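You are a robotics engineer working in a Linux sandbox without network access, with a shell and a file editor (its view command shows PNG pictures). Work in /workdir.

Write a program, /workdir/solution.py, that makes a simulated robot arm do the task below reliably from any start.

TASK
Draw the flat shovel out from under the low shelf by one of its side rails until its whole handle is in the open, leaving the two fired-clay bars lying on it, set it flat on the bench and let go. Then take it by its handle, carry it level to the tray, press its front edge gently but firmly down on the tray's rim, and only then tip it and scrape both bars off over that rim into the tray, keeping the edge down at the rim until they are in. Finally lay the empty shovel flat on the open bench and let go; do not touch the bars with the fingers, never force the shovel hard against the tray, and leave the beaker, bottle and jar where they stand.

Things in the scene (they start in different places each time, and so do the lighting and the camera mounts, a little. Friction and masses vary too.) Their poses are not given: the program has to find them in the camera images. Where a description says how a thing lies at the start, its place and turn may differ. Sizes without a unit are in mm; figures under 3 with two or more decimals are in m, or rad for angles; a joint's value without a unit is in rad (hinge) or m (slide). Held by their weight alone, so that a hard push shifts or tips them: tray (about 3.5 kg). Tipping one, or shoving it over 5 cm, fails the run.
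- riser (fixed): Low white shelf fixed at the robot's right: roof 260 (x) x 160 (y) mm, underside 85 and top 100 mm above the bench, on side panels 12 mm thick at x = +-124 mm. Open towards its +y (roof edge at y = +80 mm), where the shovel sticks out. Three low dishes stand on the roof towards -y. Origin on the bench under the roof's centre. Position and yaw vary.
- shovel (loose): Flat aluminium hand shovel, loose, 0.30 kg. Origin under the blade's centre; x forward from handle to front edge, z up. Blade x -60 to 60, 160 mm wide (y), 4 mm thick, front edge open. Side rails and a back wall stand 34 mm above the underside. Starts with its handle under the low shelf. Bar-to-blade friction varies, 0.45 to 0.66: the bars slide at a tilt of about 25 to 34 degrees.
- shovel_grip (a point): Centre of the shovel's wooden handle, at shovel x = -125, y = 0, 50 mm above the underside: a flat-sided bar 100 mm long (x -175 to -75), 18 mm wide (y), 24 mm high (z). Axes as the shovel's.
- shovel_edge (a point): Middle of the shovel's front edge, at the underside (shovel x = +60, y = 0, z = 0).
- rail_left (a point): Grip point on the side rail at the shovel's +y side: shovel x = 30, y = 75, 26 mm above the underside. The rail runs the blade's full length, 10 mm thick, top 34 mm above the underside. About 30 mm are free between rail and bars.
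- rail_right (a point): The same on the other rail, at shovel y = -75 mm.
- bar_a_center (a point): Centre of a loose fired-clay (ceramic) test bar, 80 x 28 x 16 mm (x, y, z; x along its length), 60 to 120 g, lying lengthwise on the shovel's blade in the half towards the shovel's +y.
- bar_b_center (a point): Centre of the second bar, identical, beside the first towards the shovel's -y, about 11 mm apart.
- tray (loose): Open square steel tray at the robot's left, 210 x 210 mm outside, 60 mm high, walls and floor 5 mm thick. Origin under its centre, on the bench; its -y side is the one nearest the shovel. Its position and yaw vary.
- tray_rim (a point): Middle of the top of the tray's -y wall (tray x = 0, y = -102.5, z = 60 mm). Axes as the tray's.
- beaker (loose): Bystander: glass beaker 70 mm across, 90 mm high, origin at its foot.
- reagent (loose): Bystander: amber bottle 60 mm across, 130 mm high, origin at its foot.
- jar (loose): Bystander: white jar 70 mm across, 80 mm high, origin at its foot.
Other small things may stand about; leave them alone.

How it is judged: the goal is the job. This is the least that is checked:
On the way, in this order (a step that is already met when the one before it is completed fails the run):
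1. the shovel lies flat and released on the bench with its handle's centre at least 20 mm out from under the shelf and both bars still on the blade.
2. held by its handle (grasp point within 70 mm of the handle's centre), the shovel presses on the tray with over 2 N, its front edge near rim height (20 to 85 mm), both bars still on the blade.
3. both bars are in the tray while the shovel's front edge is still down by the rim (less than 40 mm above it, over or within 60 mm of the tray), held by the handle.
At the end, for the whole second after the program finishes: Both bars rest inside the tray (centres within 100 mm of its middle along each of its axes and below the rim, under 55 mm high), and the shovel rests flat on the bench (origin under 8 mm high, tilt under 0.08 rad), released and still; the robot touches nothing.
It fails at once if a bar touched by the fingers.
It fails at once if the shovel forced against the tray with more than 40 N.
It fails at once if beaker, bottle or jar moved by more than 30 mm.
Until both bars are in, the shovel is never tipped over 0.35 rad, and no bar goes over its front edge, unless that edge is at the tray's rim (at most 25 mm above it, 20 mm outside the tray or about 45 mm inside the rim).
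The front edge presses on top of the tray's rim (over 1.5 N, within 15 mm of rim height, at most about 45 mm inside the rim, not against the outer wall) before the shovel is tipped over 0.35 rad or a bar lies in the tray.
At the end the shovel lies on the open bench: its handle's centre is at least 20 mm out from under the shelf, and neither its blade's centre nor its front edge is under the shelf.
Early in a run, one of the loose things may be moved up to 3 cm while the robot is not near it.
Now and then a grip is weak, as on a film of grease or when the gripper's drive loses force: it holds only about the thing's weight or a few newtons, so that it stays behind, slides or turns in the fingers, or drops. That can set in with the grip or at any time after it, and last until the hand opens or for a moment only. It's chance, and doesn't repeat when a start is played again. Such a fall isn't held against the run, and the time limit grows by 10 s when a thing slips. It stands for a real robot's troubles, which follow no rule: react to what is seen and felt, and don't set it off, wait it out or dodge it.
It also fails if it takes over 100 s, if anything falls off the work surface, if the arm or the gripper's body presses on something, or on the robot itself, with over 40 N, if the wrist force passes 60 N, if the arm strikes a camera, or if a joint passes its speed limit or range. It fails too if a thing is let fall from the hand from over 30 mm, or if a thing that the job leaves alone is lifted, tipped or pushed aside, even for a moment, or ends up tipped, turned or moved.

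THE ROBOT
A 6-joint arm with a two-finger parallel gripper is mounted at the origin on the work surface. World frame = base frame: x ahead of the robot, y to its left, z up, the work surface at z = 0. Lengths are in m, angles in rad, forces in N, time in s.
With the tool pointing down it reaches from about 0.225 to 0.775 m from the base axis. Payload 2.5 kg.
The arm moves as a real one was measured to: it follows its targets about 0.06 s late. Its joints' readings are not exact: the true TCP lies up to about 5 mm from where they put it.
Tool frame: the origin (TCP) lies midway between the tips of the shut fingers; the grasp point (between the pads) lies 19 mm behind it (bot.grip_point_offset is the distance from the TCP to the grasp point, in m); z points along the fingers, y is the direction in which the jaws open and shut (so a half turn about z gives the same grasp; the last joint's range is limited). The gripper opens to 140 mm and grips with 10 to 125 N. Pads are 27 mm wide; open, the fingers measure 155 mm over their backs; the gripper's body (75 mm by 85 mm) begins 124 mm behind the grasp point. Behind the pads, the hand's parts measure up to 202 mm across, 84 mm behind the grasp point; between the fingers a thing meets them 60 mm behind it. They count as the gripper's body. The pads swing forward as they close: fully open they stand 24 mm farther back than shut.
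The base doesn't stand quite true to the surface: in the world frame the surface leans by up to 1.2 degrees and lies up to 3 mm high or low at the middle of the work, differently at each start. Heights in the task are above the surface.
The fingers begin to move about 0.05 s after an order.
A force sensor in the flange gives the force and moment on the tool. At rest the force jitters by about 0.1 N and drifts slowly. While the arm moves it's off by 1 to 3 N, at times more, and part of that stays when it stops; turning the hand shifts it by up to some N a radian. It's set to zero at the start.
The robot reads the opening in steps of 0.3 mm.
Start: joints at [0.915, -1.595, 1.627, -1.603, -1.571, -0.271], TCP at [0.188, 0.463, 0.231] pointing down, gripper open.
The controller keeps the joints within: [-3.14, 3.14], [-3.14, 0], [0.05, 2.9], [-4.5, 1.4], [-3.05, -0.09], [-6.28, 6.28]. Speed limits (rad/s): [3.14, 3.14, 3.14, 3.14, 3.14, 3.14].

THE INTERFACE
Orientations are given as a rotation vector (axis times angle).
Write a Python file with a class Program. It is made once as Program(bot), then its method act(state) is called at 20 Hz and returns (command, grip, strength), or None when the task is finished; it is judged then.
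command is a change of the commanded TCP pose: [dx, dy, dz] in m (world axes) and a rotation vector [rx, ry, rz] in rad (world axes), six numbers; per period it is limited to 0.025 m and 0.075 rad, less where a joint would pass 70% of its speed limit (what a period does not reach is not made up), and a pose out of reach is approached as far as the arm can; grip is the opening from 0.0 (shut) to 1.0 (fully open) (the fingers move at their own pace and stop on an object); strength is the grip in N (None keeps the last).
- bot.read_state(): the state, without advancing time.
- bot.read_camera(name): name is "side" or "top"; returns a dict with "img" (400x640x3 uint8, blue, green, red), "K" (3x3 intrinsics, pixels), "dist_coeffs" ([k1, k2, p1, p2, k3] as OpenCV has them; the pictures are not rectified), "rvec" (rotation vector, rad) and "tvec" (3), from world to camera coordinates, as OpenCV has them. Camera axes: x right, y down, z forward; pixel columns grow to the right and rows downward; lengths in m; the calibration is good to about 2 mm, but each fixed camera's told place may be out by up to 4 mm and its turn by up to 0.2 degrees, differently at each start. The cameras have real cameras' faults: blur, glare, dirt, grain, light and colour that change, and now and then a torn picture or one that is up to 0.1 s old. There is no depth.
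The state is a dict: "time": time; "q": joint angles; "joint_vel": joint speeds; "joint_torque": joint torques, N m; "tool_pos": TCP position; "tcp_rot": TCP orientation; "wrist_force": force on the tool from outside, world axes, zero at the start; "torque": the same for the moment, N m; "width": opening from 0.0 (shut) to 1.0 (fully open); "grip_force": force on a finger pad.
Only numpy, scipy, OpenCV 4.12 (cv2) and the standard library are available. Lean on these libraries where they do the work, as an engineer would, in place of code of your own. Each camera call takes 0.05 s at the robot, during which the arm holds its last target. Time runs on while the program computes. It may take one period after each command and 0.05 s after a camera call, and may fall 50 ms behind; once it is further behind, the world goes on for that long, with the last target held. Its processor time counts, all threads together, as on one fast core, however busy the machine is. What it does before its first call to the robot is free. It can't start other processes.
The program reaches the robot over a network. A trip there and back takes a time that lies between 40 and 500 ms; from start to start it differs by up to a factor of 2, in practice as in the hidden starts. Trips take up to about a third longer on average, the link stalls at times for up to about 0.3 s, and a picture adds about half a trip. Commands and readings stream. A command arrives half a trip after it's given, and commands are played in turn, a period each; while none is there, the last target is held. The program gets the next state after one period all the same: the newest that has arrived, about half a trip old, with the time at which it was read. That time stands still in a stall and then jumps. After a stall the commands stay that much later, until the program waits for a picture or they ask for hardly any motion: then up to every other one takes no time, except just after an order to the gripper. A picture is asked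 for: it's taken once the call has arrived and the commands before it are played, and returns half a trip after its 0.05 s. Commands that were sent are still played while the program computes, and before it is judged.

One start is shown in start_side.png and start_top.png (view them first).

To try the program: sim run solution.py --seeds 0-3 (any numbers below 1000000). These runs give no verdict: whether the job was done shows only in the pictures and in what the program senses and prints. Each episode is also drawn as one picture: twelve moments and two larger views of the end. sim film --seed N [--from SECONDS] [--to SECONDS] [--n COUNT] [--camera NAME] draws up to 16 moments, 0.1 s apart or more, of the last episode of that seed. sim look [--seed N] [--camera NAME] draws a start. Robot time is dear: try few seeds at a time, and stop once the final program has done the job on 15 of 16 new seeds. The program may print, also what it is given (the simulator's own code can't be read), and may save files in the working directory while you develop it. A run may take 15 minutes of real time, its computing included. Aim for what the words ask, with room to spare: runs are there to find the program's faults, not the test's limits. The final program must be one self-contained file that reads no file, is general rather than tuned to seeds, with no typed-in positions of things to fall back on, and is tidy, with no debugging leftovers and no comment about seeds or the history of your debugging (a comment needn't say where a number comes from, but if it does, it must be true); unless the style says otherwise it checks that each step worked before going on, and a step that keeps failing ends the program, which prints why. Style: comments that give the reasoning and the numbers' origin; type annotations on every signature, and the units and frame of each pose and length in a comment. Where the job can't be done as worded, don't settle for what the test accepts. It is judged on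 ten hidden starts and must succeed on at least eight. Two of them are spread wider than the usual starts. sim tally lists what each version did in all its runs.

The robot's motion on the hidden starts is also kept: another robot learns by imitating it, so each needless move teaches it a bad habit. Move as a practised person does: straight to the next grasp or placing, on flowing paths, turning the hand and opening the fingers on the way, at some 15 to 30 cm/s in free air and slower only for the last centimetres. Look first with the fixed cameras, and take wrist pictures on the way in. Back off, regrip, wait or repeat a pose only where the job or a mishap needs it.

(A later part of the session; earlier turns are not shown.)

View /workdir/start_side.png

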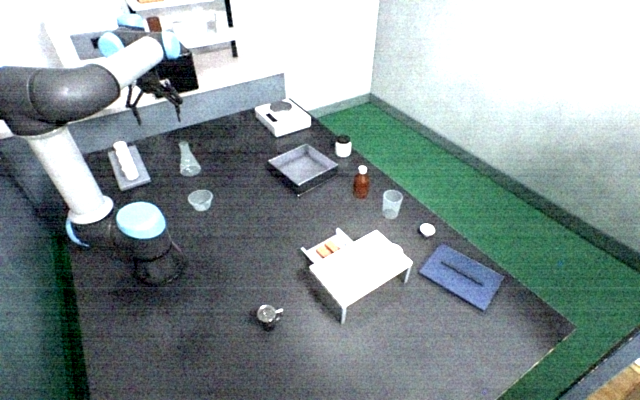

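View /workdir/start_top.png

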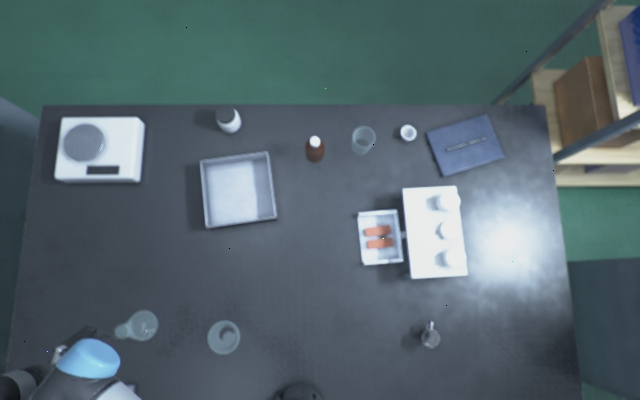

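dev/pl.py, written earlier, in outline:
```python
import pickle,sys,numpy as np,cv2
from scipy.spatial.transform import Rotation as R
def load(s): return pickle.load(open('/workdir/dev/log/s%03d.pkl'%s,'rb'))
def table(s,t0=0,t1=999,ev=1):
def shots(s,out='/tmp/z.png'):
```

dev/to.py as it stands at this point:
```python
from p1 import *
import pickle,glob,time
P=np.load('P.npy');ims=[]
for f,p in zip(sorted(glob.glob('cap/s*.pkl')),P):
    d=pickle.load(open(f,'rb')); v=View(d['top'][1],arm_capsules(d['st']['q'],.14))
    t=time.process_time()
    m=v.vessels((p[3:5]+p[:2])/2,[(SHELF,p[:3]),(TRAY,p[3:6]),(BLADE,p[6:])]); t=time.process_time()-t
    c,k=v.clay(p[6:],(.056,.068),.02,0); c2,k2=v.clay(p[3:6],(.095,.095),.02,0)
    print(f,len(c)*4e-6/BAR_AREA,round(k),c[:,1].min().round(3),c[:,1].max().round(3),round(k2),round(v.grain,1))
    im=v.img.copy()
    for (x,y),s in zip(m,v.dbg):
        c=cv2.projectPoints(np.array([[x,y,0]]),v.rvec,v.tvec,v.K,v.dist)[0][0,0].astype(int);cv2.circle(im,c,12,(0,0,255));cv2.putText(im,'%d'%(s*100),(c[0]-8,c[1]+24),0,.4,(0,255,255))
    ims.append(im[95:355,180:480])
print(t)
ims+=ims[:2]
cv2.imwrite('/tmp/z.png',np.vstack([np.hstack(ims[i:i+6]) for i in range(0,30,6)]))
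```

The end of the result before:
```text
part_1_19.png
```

View /workdir/pics/part_1_19.png

```bash
cd /workdir/dev; cat > ends.py <<'E'
import sys,cv2,numpy as np,glob,os
ims=[]
for s in sys.argv[1:]:
    f=max(glob.glob('/workdir/pics/film_*_%s.png'%s),key=os.path.getmtime); a=cv2.imread(f)[675:]
    im=np.hstack([a[150:370,70:470],a[100:320,740:1060]]); cv2.putText(im,s,(3,20),0,.7,(0,255,255),2); ims.append(im)
if len(ims)%2: ims.append(ims[0]*0)
cv2.imwrite('/tmp/z.png',np.vstack([np.hstack(ims[i:i+2]) for i in range(0,len(ims),2)]))
E
python3 ends.py 4 5 6 7 8 9 10 11 19 20; python3 -c "
from pl import *
plot([5,8,9,11]); table(5,4.2,7.5)"
```

View /tmp/z.png

View /tmp/p.png

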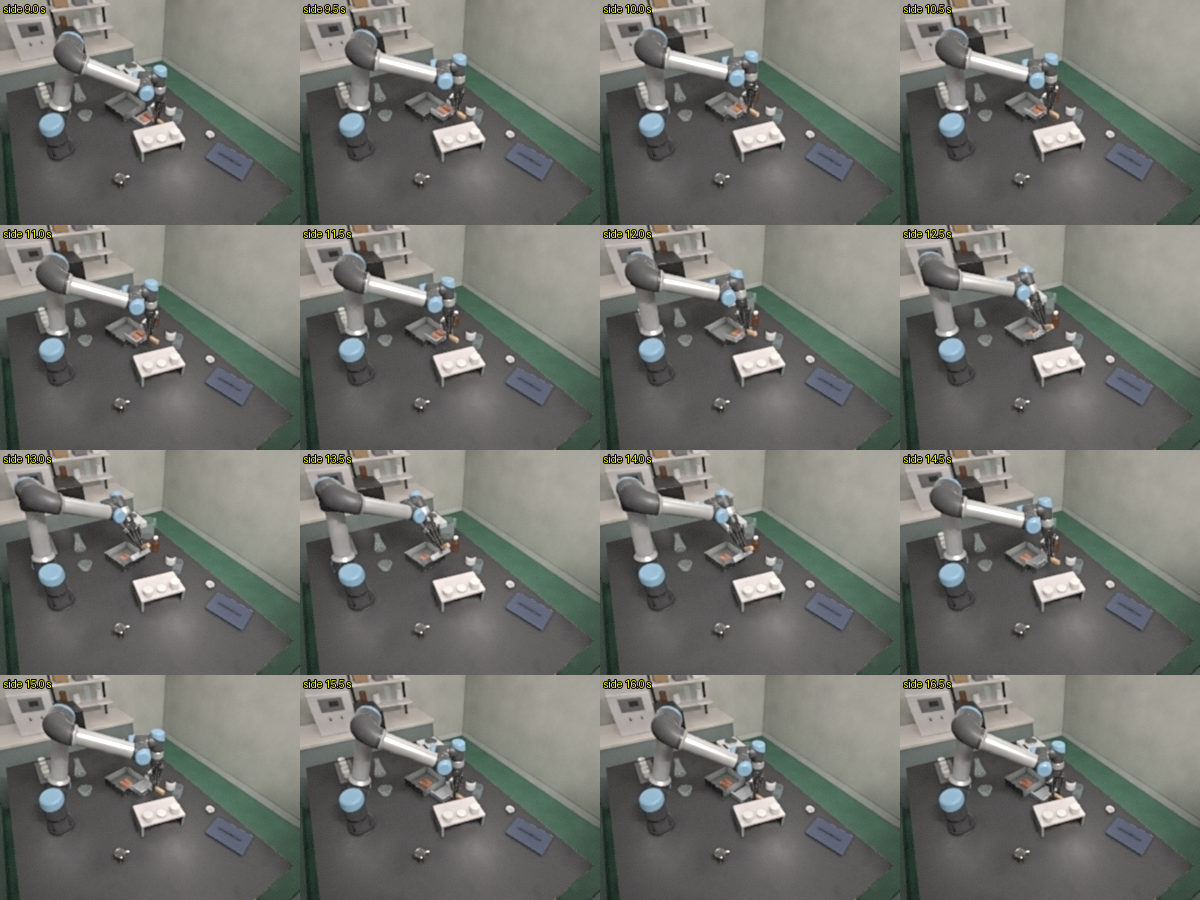

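```text
 4.20 draw_out/reach cz  22.9 z  46.4 p-0.00 w 32.1/ 32 g   0 F  -1.5   0.4  -0.2 M  0.01  0.11  0.03
 4.24 draw_out/reach cz  19.4 z  41.0 p-0.00 w 32.1/ 32 g   0 F  -0.2  -1.7  -0.2 M  0.02  0.07  0.03
 4.30 draw_out/reach cz  16.9 z  35.4 p-0.00 w 32.1/ 32 g   0 F  -1.1   1.4   0.6 M  0.07  0.08  0.03
 4.35 draw_out/reach cz  16.0 z  31.8 p-0.00 w 32.1/ 32 g   0 F   0.0  -0.5   1.3 M  0.06  0.05  0.00
 4.40 draw_out/grip/hold cz  16.0 z  28.4 p-0.00 w 32.1/  0 g   0 F  -0.7  -1.4   1.4 M  0.02  0.12  0.05
 4.45 draw_out/grip/hold cz  16.0 z  25.0 p-0.00 w 32.1/  0 g   0 F   0.9  -0.2   1.5 M  0.05  0.05 -0.01
 4.50 draw_out/grip/hold cz  16.0 z  21.6 p-0.00 w 32.1/  0 g   0 F  -0.2   0.0   0.2 M  0.03  0.07  0.00
 4.55 draw_out/grip/hold cz  16.0 z  18.5 p-0.00 w 32.1/  0 g   0 F  -1.9   0.3  -0.1 M  0.00  0.12  0.05
 5.08 draw_out/grip/hold cz  16.0 z  16.1 p 0.00 w  9.6/  0 g  10 F  -0.9  -0.9   1.2 M -0.10  0.16  0.04
 5.13 draw_out/grip/hold cz  16.0 z  16.1 p 0.00 w  9.6/  0 g   9 F  -1.2  -0.5   1.5 M -0.10  0.14  0.04
 5.18 draw_out/grip/hold cz  16.0 z  16.1 p 0.00 w  9.6/  0 g   9 F  -0.9  -0.8   1.8 M -0.10  0.13  0.04
 5.23 draw_out/grip/hold cz  16.0 z  16.1 p 0.00 w  9.6/  0 g   9 F  -1.0  -1.1   1.4 M -0.10  0.14  0.04
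 5.27 draw_out/grip/hold cz  16.0 z  16.1 p 0.00 w  9.6/  0 g   9 F  -0.9  -0.7   1.7 M -0.10  0.14  0.04
 5.33 draw_out/grip/hold cz  16.0 z  16.1 p 0.00 w  9.6/  0 g   9 F  -1.2  -0.8   1.3 M -0.10  0.13  0.03
 5.38 draw_out/grip/hold cz  16.0 z  16.1 p 0.00 w  9.6/  0 g   9 F  -0.9  -0.6   1.7 M -0.09  0.13  0.04
 5.43 draw_out/grip/hold cz  16.0 z  16.1 p 0.00 w  9.6/  0 g   9 F  -0.9  -1.0   2.0 M -0.09  0.13  0.04
 5.48 draw_out/grip/hold cz  16.0 z  16.1 p 0.00 w  9.6/  0 g   9 F  -1.3  -0.8   1.5 M -0.10  0.14  0.04
 5.53 draw_out/grip/hold cz  16.0 z  16.1 p 0.00 w  9.6/  0 g   9 F  -1.1  -1.0   1.5 M -0.09  0.14  0.05
 5.58 draw_out/grip/hold cz  16.0 z  16.1 p 0.00 w  9.6/  0 g   9 F  -0.7  -1.0   1.5 M -0.10  0.13  0.05
 5.62 draw_out/grip/hold cz  16.0 z  16.1 p 0.00 w  9.6/  0 g   9 F  -0.9  -0.8   1.6 M -0.10  0.14  0.05
 5.68 draw_out/grip/hold cz  16.0 z  16.1 p 0.00 w  9.6/  0 g   9 F  -0.9  -1.0   1.8 M -0.11  0.13  0.04
 5.73 draw_out/grip/hold cz  16.0 z  16.1 p 0.00 w  9.6/  0 g   9 F  -0.9  -0.9   1.6 M -0.10  0.13  0.05
 5.78 draw_out/grip/hold cz  16.0 z  16.1 p 0.00 w  9.6/  0 g   9 F  -1.2  -0.9   1.7 M -0.10  0.13  0.04
 5.83 draw_out/release/hold cz  16.0 z  16.1 p 0.00 w  9.6/ 28 g   9 F  -1.0  -0.8   1.5 M -0.10  0.12  0.05
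 5.88 draw_out/release/hold cz  16.0 z  16.1 p 0.00 w  9.6/ 28 g   9 F  -0.9  -1.0   1.6 M -0.10  0.13  0.04
 5.93 draw_out/release/hold cz  16.0 z  16.1 p 0.00 w  9.6/ 28 g   9 F  -1.1  -0.8   1.7 M -0.09  0.14  0.04
 5.98 draw_out/reach cz  16.0 z  16.1 p 0.00 w  9.6/ 28 g   9 F  -0.9  -0.7   1.5 M -0.09  0.14  0.04
 6.25 draw_out/reach cz  16.0 z  16.0 p 0.00 w 27.9/ 28 g   0 F  -1.0  -0.9   0.3 M -0.01  0.08  0.04
 6.30 draw_out/reach cz  16.0 z  16.0 p 0.00 w 27.9/ 28 g   0 F  -1.1  -0.6   0.6 M  0.01  0.08  0.05
 6.34 draw_out/grip/hold cz  16.0 z  16.0 p 0.00 w 27.9/  0 g   0 F  -1.0  -0.9   0.5 M -0.03  0.08  0.03
 6.40 draw_out/grip/hold cz  16.0 z  16.0 p 0.00 w 27.9/  0 g   0 F  -0.5  -0.6   0.0 M -0.02  0.06  0.02
 6.45 draw_out/grip/hold cz  16.0 z  16.0 p-0.00 w 27.9/  0 g   0 F  -0.4  -0.4  -0.1 M  0.01  0.04  0.01
 6.50 draw_out/play cz  16.9 z  16.0 p-0.00 w 27.9/  0 g   0 F  -0.0  -1.2   0.2 M  0.01  0.02  0.02
 6.78 draw_out/play cz  19.0 z  16.4 p 0.00 w  5.5/  0 g  80 F  -1.0  -1.2   6.0 M -0.01  0.10  0.01
 6.83 draw_out/play cz  19.7 z  16.4 p 0.00 w  5.5/  0 g  80 F  -1.2  -1.3   6.1 M -0.02  0.10  0.00
 6.88 draw_out/play cz  20.0 z  16.5 p 0.00 w  5.5/  0 g  79 F  -1.7  -2.0   1.0 M -0.28  0.35 -0.00
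 6.93 draw_out/play cz  20.0 z  16.8 p-0.00 w  5.5/  0 g  79 F  -1.2  -1.0  -4.3 M -0.03  0.13  0.02
 6.98 draw_out/play cz  20.0 z  18.0 p-0.00 w  5.5/  0 g  79 F  -2.3  -0.2  -4.5 M  0.18  0.20 -0.01
 7.03 draw_out/play cz  20.0 z  19.1 p-0.00 w  5.5/  0 g  79 F  -2.6  -1.0  -5.0 M  0.30  0.11  0.04
 7.08 draw_out/play cz  20.0 z  19.5 p-0.00 w  5.5/  0 g  79 F  -3.3   0.5  -4.8 M  0.30  0.17  0.07
 7.13 draw_out/play cz  20.0 z  19.6 p-0.00 w  5.5/  0 g  79 F  -3.1   0.4  -4.3 M  0.25  0.13  0.02
 7.18 draw_out/play cz  20.0 z  19.6 p-0.00 w  5.5/  0 g  79 F  -1.5   1.7  -4.1 M  0.34  0.06  0.02
 7.23 draw_out/play cz  20.0 z  19.6 p-0.00 w  5.5/  0 g  79 F  -1.2  -0.1  -4.1 M  0.35 -0.12  0.04
 7.28 draw_out/play cz  20.0 z  19.6 p-0.00 w  5.5/  0 g  79 F  -1.0   0.1  -4.5 M  0.31 -0.17  0.00
 7.33 draw_out/play cz  20.0 z  19.6 p-0.00 w  5.5/  0 g  79 F  -0.9  -0.0  -2.9 M  0.34 -0.08  0.04
 7.38 draw_out/play cz  20.0 z  19.6 p-0.00 w  5.5/  0 g  79 F  -1.9  -1.9  -4.2 M  0.23 -0.07  0.07
 7.42 draw_out/play cz  20.0 z  19.6 p-0.00 w  5.5/  0 g  79 F   0.4   0.5  -2.7 M  0.49 -0.54  0.05
 7.48 draw_out/play cz  20.0 z  19.7 p-0.00 w  5.5/  0 g  79 F  -0.5  -2.1  -3.8 M  0.18 -0.01  0.02
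```

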